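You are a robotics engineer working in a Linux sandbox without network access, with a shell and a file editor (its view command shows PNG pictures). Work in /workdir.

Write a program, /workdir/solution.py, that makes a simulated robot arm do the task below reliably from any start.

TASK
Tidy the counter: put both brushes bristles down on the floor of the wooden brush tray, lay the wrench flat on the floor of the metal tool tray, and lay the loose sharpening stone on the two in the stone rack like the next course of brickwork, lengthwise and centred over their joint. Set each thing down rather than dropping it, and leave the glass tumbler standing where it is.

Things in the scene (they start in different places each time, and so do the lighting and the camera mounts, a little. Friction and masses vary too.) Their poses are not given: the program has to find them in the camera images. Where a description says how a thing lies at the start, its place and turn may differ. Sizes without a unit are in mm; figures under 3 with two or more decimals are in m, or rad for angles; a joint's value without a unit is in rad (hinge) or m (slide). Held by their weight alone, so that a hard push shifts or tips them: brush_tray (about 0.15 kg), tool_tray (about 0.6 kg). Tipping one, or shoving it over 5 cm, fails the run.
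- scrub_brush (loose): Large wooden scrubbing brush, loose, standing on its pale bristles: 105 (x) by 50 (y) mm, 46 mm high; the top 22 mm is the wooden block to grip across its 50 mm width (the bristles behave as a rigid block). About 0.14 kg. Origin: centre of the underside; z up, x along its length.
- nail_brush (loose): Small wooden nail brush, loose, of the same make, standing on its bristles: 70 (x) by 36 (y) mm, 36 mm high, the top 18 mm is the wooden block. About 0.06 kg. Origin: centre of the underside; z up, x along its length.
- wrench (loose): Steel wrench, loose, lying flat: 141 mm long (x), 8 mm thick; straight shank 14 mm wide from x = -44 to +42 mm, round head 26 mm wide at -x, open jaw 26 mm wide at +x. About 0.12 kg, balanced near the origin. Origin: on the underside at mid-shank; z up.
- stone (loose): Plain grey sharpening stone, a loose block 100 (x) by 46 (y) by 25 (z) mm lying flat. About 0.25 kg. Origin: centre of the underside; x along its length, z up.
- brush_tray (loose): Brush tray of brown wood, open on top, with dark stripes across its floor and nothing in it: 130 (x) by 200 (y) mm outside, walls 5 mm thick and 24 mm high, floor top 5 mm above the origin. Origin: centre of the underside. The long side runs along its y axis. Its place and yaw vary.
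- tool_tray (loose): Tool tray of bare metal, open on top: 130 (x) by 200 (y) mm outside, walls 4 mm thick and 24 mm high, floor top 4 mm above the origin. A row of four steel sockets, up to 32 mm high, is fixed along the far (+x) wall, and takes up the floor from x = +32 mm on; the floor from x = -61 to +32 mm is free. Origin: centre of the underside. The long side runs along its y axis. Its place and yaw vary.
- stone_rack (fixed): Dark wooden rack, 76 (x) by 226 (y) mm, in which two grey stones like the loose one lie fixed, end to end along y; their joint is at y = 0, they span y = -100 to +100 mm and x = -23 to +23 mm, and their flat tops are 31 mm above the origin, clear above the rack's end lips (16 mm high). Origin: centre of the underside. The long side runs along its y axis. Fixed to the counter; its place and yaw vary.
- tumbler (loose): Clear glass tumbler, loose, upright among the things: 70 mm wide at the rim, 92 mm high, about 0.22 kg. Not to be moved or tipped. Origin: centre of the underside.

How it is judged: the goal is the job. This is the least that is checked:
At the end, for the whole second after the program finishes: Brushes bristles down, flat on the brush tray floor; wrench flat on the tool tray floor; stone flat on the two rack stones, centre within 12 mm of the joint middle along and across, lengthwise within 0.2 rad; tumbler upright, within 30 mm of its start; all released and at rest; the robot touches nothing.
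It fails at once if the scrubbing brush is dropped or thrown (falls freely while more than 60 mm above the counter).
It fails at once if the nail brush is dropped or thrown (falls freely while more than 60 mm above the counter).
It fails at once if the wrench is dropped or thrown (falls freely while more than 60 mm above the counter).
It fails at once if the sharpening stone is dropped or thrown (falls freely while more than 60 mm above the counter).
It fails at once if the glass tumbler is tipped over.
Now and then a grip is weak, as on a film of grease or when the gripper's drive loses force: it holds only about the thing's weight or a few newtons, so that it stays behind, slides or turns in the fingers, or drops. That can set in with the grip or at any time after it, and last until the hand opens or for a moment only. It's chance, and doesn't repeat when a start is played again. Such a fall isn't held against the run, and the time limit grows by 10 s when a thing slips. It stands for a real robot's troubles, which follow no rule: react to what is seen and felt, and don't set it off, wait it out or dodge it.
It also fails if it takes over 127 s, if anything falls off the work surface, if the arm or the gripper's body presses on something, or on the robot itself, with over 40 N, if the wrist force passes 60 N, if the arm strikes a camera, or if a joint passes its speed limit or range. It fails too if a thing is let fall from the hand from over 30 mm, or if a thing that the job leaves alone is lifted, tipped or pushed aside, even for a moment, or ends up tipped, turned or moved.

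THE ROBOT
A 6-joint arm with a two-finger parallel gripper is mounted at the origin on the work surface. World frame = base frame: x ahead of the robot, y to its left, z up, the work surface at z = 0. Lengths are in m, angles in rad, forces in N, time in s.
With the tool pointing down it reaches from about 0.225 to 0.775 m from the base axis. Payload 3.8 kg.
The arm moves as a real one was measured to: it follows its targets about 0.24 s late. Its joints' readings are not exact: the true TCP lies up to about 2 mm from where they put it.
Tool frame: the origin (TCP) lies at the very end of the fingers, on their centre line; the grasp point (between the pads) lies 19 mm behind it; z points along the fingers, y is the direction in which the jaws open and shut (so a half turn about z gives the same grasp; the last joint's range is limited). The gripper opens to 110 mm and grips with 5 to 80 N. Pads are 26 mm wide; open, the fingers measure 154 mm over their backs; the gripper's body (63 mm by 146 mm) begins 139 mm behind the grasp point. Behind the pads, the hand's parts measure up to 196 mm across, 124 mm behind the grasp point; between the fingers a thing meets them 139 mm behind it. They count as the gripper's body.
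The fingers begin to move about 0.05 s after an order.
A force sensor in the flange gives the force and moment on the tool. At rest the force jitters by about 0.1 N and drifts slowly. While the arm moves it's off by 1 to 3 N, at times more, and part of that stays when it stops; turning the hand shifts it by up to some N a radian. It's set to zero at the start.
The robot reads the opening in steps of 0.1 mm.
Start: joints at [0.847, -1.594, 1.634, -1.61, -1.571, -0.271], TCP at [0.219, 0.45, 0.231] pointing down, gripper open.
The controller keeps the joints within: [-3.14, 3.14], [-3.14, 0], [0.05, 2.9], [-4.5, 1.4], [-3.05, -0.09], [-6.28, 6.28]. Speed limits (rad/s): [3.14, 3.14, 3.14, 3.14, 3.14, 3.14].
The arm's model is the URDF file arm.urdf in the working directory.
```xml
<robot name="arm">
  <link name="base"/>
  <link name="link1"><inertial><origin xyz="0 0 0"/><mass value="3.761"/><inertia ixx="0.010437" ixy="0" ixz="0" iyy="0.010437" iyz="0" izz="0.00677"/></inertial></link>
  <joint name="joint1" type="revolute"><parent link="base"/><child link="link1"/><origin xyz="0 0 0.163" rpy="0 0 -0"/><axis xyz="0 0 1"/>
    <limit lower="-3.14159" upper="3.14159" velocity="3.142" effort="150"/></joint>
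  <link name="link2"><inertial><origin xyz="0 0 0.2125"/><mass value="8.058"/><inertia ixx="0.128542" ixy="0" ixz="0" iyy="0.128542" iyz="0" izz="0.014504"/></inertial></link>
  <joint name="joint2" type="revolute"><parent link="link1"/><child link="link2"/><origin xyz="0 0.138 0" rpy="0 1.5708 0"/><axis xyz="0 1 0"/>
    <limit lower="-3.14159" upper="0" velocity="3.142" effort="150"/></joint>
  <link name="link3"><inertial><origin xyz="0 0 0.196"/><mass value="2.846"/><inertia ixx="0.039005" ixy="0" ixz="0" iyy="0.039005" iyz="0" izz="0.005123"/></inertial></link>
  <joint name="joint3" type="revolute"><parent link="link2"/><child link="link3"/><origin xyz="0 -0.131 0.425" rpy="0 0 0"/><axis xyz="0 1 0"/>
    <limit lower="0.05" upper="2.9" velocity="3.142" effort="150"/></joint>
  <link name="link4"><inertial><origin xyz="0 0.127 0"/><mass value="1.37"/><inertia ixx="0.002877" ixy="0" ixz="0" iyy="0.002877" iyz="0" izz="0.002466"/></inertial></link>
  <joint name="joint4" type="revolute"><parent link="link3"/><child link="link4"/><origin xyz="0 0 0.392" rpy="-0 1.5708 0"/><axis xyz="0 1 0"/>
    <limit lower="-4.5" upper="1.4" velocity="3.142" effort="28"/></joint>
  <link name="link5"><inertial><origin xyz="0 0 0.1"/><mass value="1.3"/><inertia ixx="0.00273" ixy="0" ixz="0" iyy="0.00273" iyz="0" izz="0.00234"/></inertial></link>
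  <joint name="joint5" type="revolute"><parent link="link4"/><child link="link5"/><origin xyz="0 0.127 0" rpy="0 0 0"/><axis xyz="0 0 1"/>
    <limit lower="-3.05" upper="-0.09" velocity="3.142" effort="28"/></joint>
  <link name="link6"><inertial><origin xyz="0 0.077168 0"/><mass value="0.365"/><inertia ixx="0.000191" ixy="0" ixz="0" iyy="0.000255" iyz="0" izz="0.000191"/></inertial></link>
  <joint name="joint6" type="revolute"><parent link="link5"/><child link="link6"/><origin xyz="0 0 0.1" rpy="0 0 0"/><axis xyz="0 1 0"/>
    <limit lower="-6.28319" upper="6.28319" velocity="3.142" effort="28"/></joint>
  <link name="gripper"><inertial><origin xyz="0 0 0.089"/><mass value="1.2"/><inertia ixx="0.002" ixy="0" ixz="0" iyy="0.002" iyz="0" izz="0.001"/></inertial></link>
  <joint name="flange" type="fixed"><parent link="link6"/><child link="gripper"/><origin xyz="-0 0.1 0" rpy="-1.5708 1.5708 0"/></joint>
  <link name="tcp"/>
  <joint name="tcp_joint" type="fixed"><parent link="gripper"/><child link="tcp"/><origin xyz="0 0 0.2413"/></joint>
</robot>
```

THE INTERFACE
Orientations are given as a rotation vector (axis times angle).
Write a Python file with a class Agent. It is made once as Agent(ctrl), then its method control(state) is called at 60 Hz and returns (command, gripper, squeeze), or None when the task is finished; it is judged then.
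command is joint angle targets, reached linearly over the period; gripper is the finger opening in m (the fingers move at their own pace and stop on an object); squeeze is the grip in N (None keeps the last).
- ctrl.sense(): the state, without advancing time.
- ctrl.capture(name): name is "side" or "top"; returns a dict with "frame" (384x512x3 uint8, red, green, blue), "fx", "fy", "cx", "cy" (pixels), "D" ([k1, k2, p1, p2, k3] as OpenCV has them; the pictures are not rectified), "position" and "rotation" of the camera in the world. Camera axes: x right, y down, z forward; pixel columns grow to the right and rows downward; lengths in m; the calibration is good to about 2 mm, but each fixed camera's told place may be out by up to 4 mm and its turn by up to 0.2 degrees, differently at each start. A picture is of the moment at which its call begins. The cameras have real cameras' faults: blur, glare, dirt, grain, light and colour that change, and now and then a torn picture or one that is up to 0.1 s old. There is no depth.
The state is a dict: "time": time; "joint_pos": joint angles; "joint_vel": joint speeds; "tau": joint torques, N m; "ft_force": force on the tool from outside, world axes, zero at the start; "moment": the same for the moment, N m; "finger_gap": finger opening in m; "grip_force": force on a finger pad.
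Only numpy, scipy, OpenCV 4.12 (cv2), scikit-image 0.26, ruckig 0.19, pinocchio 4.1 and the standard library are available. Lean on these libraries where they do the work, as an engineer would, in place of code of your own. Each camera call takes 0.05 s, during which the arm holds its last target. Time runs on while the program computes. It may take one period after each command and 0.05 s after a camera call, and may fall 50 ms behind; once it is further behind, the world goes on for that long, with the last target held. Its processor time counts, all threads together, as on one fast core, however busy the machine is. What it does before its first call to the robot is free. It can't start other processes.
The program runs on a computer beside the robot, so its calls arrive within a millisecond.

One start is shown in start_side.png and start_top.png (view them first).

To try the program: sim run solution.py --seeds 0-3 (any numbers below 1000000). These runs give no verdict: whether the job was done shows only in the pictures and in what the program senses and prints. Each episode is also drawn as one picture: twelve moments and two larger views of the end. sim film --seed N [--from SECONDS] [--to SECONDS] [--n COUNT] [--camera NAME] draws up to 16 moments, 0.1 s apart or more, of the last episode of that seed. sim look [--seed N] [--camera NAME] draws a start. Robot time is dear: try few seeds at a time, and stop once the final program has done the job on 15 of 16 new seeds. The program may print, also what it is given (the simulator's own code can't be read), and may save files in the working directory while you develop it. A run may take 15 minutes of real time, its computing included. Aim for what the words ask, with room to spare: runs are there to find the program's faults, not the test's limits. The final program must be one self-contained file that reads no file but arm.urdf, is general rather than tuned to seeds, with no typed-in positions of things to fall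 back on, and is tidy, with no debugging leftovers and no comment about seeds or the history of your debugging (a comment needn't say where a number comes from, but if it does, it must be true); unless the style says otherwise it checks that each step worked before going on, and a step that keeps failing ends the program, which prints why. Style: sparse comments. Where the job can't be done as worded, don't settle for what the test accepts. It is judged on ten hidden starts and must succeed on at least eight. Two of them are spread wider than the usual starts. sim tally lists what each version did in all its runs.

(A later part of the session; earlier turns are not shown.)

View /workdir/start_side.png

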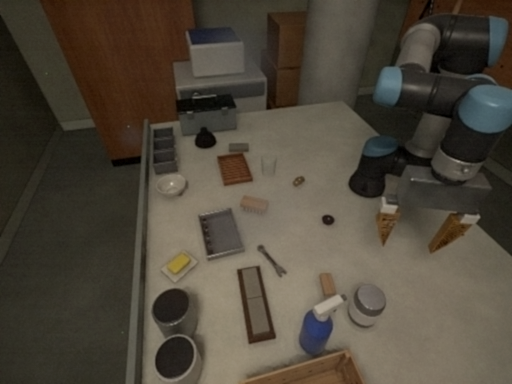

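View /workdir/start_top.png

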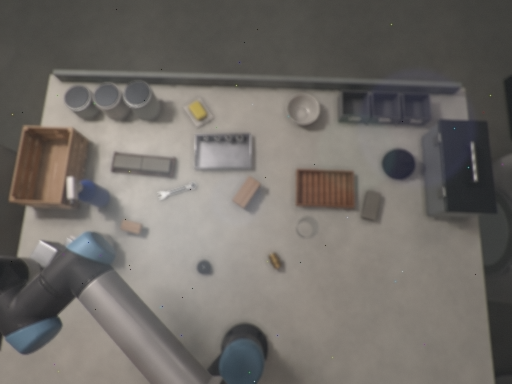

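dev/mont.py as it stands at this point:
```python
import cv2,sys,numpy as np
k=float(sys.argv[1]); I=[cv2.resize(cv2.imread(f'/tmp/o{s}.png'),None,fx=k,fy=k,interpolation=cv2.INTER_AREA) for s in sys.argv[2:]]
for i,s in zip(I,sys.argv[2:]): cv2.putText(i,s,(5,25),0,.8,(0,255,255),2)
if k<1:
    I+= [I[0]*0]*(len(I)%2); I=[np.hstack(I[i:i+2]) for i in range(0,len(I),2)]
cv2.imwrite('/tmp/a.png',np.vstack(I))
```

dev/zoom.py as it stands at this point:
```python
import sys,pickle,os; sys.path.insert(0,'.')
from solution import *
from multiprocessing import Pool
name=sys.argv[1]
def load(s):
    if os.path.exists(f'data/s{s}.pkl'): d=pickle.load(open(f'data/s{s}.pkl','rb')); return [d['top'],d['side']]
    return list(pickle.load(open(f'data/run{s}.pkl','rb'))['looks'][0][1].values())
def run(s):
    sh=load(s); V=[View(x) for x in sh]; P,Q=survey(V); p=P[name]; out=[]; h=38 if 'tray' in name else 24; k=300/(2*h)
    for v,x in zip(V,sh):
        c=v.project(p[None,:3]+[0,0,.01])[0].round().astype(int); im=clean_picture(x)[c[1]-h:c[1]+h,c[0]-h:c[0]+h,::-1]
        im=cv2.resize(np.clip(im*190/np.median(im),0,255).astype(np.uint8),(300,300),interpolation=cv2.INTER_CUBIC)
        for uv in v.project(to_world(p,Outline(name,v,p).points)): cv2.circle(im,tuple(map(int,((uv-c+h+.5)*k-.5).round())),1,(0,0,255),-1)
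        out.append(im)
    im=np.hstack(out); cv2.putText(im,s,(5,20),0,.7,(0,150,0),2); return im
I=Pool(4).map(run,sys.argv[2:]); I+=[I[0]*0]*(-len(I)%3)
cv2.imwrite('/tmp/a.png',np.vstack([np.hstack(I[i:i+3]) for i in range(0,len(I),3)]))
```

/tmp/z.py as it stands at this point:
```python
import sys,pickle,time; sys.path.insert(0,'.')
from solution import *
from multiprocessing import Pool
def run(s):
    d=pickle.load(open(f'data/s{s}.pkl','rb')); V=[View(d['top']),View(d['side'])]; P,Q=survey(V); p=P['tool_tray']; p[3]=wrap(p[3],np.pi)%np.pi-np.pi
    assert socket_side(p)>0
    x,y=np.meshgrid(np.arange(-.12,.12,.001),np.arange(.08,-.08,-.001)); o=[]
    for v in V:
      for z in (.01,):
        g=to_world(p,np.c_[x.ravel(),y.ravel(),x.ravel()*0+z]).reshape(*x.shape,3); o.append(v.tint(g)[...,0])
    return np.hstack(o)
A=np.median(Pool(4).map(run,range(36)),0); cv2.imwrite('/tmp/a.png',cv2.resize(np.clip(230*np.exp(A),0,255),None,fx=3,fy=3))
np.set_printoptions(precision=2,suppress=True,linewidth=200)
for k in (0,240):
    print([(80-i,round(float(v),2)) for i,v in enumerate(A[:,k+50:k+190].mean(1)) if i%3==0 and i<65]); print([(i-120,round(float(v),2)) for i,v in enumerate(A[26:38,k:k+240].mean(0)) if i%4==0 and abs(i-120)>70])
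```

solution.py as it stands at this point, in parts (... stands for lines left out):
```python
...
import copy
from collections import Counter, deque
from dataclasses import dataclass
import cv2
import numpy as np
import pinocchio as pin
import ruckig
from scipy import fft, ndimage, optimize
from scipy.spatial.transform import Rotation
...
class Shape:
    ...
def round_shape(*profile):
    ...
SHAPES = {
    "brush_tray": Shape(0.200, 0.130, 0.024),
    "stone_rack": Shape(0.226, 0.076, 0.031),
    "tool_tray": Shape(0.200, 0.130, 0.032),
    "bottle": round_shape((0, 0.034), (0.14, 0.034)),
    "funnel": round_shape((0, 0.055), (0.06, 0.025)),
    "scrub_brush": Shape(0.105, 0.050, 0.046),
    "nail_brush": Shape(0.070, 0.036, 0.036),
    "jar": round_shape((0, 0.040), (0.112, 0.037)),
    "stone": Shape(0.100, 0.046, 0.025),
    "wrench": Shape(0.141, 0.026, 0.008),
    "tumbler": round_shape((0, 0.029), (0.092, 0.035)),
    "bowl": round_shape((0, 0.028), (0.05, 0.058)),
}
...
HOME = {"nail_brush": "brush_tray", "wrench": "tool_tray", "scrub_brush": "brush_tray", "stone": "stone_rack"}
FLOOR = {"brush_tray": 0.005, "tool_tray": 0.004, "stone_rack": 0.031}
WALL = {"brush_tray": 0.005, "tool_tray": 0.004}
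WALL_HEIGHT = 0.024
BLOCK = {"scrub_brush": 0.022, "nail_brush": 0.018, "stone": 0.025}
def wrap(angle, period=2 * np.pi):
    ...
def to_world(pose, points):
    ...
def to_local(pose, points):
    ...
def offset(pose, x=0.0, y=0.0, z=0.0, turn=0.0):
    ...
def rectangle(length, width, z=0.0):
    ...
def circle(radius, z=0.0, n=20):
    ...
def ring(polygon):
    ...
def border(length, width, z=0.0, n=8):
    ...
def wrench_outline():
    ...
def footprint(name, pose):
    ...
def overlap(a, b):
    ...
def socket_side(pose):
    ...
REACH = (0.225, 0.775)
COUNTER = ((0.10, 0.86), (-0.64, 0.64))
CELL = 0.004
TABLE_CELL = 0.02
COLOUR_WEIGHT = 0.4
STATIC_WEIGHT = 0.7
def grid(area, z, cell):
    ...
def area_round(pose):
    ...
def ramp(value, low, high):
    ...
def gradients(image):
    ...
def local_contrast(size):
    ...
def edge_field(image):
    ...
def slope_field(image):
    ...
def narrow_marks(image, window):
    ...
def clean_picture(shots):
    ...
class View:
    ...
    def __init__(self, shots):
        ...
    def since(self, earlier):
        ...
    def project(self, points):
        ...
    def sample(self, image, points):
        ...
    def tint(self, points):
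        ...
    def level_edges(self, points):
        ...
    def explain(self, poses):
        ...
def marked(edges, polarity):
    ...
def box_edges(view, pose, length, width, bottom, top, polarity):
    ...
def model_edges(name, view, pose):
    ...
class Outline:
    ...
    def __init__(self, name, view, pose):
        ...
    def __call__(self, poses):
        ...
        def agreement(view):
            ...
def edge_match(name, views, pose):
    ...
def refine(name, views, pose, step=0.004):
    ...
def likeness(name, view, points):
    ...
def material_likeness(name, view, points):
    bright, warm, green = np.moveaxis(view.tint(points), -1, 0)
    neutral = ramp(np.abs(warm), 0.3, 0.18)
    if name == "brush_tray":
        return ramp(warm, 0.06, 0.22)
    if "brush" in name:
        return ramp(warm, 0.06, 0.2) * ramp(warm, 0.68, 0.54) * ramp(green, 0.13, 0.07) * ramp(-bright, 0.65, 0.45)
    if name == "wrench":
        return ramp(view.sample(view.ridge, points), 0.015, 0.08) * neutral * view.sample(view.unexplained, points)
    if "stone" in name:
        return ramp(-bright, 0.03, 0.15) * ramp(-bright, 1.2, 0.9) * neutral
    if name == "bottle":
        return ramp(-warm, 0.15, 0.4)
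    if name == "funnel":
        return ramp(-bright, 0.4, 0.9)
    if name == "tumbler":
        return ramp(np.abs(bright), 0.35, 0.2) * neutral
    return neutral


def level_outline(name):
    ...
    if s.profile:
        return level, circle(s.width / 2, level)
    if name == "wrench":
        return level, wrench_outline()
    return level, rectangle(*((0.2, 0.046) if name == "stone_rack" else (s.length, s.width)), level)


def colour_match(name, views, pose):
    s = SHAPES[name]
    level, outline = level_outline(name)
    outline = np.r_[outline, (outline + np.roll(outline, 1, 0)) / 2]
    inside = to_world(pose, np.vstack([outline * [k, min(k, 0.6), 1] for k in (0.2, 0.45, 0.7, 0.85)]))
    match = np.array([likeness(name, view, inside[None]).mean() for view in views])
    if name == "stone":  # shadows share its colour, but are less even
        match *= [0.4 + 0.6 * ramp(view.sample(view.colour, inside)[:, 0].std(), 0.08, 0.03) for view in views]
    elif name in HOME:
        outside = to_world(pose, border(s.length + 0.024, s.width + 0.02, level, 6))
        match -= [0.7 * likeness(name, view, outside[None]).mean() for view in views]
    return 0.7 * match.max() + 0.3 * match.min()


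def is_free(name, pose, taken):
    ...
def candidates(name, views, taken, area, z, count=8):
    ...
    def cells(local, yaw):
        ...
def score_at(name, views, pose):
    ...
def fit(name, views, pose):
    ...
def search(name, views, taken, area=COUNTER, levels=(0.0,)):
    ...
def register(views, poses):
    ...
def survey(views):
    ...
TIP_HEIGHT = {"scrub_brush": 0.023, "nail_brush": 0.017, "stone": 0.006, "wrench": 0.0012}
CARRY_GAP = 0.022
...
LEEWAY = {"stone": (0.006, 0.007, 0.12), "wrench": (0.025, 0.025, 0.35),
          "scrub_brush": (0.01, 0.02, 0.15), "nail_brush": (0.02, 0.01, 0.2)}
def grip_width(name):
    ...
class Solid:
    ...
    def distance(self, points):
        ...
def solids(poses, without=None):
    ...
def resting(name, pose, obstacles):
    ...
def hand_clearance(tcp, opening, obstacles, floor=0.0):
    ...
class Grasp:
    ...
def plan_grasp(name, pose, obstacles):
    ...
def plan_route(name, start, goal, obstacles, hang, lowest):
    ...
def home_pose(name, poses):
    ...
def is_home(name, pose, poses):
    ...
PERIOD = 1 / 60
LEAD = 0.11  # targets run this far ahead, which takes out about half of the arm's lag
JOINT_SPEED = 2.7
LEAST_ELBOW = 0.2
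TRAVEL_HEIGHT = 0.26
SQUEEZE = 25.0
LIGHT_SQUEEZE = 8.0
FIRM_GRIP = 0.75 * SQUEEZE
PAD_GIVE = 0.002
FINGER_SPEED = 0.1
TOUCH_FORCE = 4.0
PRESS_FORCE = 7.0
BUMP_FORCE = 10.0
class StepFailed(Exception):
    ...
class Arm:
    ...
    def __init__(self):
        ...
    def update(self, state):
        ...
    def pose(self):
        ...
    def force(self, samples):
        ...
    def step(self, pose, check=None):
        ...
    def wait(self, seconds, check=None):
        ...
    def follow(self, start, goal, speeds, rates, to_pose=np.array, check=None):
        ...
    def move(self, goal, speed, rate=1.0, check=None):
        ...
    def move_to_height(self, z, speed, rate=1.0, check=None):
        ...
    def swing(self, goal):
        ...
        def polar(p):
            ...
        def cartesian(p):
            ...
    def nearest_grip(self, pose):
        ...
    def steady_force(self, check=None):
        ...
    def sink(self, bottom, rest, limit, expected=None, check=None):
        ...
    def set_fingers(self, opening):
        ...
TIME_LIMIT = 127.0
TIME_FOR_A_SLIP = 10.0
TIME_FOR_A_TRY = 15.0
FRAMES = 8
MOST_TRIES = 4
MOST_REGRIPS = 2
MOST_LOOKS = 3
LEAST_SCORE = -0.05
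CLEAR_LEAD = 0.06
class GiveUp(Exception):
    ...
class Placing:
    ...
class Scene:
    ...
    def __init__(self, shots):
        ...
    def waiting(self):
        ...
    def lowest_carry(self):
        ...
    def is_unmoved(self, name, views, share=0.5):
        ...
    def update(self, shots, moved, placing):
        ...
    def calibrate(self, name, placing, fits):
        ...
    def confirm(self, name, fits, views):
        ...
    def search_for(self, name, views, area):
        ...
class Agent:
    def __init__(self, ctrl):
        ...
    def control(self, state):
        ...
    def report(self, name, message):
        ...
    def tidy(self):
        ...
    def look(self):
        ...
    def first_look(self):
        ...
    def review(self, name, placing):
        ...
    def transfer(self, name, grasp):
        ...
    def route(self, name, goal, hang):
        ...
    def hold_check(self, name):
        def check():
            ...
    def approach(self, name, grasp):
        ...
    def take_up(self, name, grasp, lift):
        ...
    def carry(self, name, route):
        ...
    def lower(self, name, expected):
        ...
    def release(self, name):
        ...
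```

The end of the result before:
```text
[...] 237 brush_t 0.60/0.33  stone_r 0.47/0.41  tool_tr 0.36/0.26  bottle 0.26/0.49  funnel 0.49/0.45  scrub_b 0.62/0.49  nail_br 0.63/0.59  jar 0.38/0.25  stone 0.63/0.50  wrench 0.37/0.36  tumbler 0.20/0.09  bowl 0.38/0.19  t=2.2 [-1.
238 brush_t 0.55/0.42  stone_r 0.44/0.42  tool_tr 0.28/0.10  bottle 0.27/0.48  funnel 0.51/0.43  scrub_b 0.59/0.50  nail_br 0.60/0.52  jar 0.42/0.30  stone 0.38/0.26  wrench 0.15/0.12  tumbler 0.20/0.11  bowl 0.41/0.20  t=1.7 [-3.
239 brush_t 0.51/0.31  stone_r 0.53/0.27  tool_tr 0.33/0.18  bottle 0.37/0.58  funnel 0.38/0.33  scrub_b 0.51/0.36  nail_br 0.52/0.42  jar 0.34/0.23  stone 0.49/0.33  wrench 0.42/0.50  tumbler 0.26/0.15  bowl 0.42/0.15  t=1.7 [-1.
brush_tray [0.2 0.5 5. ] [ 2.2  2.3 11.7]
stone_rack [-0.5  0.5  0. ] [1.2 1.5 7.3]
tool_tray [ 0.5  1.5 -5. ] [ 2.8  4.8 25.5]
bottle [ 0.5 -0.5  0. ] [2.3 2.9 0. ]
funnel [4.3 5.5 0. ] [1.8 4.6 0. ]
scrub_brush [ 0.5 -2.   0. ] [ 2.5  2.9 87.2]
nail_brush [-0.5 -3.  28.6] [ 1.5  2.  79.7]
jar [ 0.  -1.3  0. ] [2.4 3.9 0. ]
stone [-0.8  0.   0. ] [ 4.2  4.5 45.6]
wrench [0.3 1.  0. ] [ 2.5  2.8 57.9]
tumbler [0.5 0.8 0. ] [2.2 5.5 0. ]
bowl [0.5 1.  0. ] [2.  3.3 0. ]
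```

```bash
cd /workdir; python dev/mont.py .7 204 207 209 211 214 229 232 238 230 200
```

View /tmp/a.png

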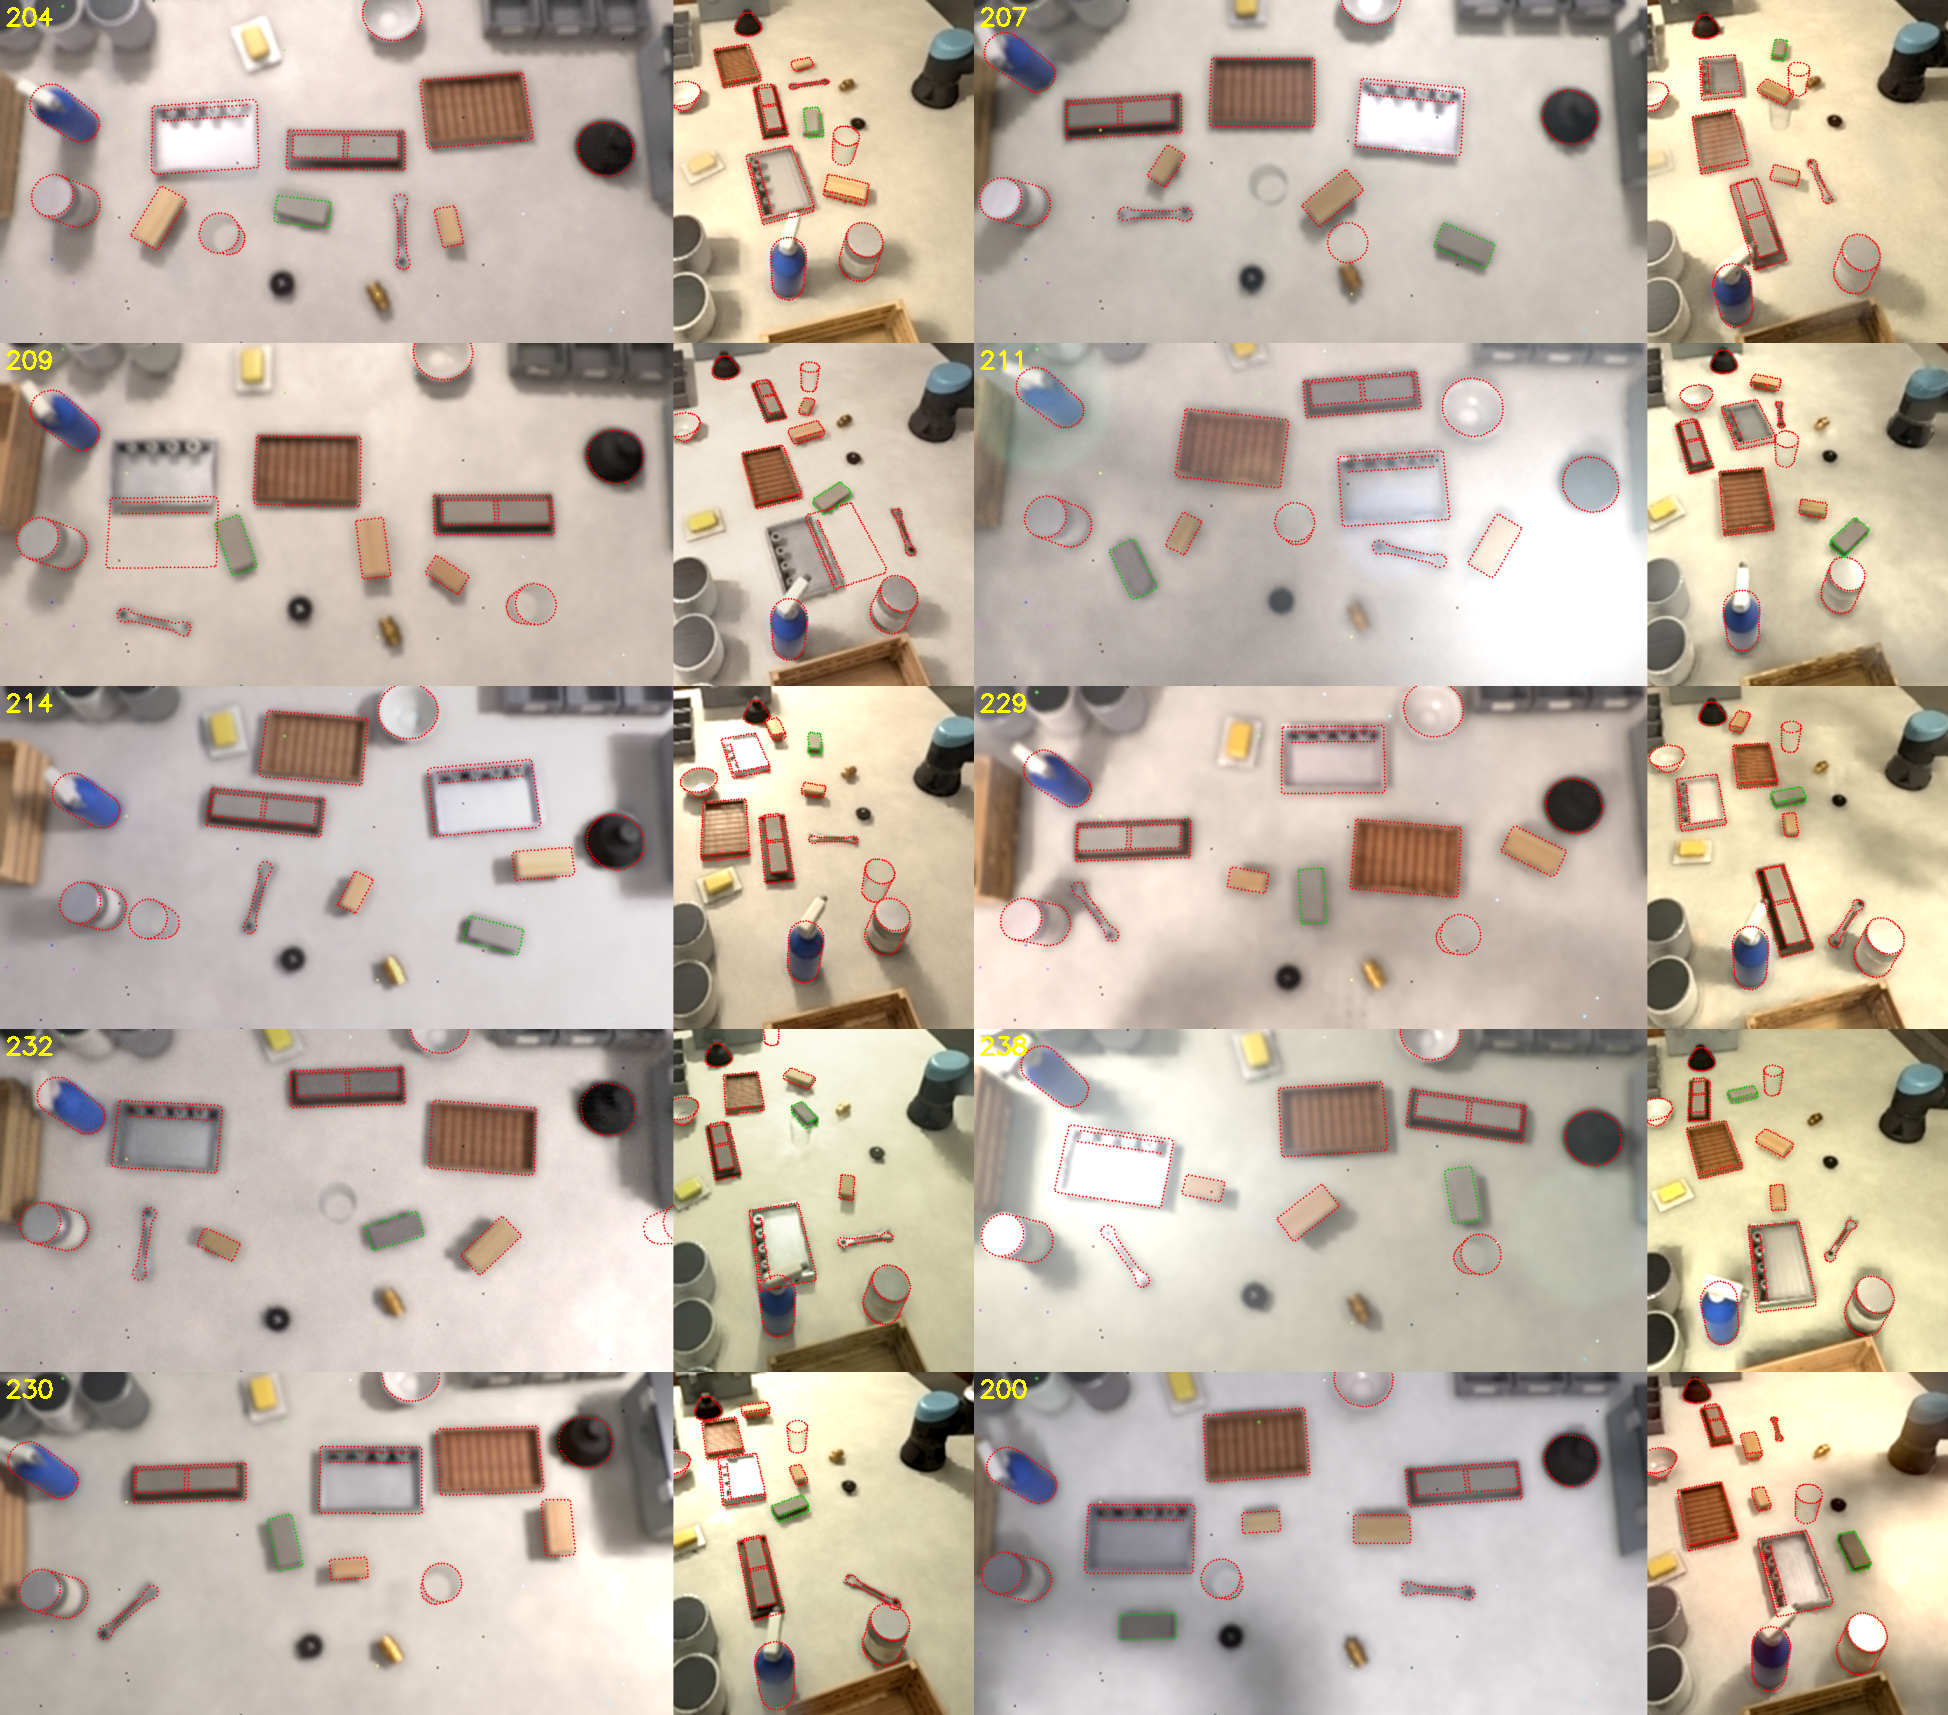

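```bash
cd /workdir; python - <<'E'
s=open('solution.py').read()
s=s.replace('''    if name == "tumbler":
        return ramp(np.abs(bright), 0.35, 0.2) * neutral
''','''    if name == "tumbler":  # it shows the counter, or whatever else is behind it
        return np.maximum(ramp(np.abs(bright), 0.35, 0.2) * neutral, 1 - view.sample(view.unexplained, points))
''')
s=s.replace('''def colour_match(name, views, pose):
''','''def socket_match(view, pose):
    """Whether the tool tray's rail is there: darker than the floor, and mottled by its sockets."""
    side = socket_side(pose)
    rail, floor = (view.sample(view.colour, to_world(pose, np.linspace([-0.07, y, 0.012], [0.07, y, 0.012], 40)))[:, 0]
                   for y in (0.049 * side, 0))
    mottle = np.std(rail - ndimage.uniform_filter1d(rail, 11))
    return ramp(np.median(floor) - np.percentile(rail, 25), 0.03, 0.2) * ramp(mottle, 0.015, 0.05)


def colour_match(name, views, pose):
''')
s=s.replace('''    elif name in HOME:
''','''    elif name == "tool_tray":
        match *= [0.4 + 0.6 * socket_match(view, pose) for view in views]
    elif name in HOME:
''')
open('solution.py','w').write(s)
E
export OMP_NUM_THREADS=1; python dev/tv.py $(seq 0 35) $(seq 200 239) > /tmp/out.txt; head -76 /tmp/out.txt | awk '{print $1,$7,$23}' | paste - - - - - -; python dev/zoom.py stone 204 214 229 238 218 220;  cat > /tmp/z.py <<'E'
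import sys,pickle; sys.path.insert(0,'.')
from solution import *
for s in (204,214,229,23):
    d=pickle.load(open(f'data/s{s}.pkl','rb')); V=[View(d['top']),View(d['side'])]; P,Q=survey(V); p=P['stone']
    level,o=level_outline('stone'); o=np.r_[o,(o+np.roll(o,1,0))/2]; ins=to_world(p,np.vstack([o*[k,min(k,.6),1] for k in (.2,.45,.7,.85)]))
    for v in V: print(s,Outline('stone',v,p)(p).round(2),v.tint(ins[None])[0].mean(0).round(2),v.sample(v.colour,ins)[:,0].std().round(3))
E
python /tmp/z.py
```

View /tmp/a.png

```text
0 0.30/0.14 0.24/0.11	1 0.39/0.50 0.22/0.15	2 0.40/0.19 0.35/0.28	3 0.25/0.16 0.22/0.15	4 0.28/1.28 0.22/0.14	5 0.41/0.40 0.25/0.16
6 0.28/0.26 0.26/0.19	7 0.36/1.36 0.32/0.22	8 0.31/1.31 0.31/0.20	9 0.38/0.23 0.26/0.19	10 0.37/0.51 0.15/0.08	11 0.29/0.37 0.23/0.15
12 0.27/0.34 0.38/0.31	13 0.35/0.17 0.37/0.29	14 0.30/0.45 0.41/0.30	15 0.31/0.29 0.31/0.23	16 0.33/1.33 0.28/0.16	17 0.39/0.40 0.30/0.22
18 0.34/0.38 0.13/0.04!	19 0.30/0.45 0.25/0.13	20 0.35/0.50 0.32/0.23	21 0.34/0.26 0.32/0.24	22 0.26/0.17 0.35/0.23	23 0.39/0.36 0.28/0.19
24 0.39/0.37 0.30/0.22	25 0.34/0.22 0.26/0.16	26 0.37/0.43 0.27/0.20	27 0.26/0.14 0.36/0.29	28 0.35/0.31 0.29/0.18	29 0.38/0.17 0.29/0.14
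30 0.36/0.33 0.38/0.31	31 0.27/0.44 0.12/0.05!	32 0.39/0.55 0.36/0.26	33 0.38/0.43 0.19/0.12	34 0.32/0.44 0.40/0.28	35 0.37/0.25 0.27/0.20
200 0.37/0.23 0.32/0.23	201 0.35/1.35 0.35/0.28	202 0.33/0.55 0.26/0.19	203 0.25/0.42 0.22/0.14	204 0.33/0.38 0.37/0.30	205 0.31/1.31 0.37/0.28
206 0.34/0.51 0.31/0.22	207 0.32/0.49 0.28/0.19	208 0.37/0.47 0.29/0.15	209 0.27/0.12 0.33/0.23	210 0.33/1.33 0.35/0.29	211 0.33/0.46 0.17/0.04!
212 0.38/0.19 0.22/0.16	213 0.33/0.19 0.38/0.26	214 0.32/0.42 0.33/0.22	215 0.35/0.17 0.37/0.30	216 0.39/1.39 0.40/0.32	217 0.40/1.40 0.33/0.20
218 0.41/0.48 0.25/0.11	219 0.34/0.46 0.37/0.29	220 0.36/0.26 0.39/0.30	221 0.40/0.32 0.34/0.28	222 0.37/0.30 0.30/0.15	223 0.37/0.40 0.37/0.28
224 0.37/0.30 0.30/0.21	225 0.39/0.58 0.28/0.13	226 0.26/0.34 0.37/0.27	227 0.37/0.15 0.35/0.26	228 0.35/1.35 0.36/0.29	229 0.31/1.31 0.19/0.11
230 0.36/0.19 0.37/0.25	231 0.36/0.19 0.24/0.15	232 0.30/0.35 0.25/0.14	233 0.42/0.56 0.34/0.25	234 0.37/0.29 0.30/0.23	235 0.39/0.51 0.38/0.29
236 0.37/1.37 0.34/0.25	237 0.36/0.44 0.21/0.09	238 0.28/0.10 0.20/0.11	239 0.33/0.25 0.26/0.15		
204 0.38 [-0.25  0.01  0.  ] 0.094
204 0.45 [-0.21  0.02  0.  ] 0.083
214 0.39 [-0.26  0.03 -0.01] 0.072
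214 0.59 [-0.27  0.04 -0.  ] 0.058
229 0.24 [-0.21  0.    0.01] 0.028
229 0.54 [-0.2   0.    0.01] 0.042
23 0.33 [-0.12 -0.05 -0.01] 0.016
23 0.58 [-0.24 -0.01 -0.01] 0.025
```

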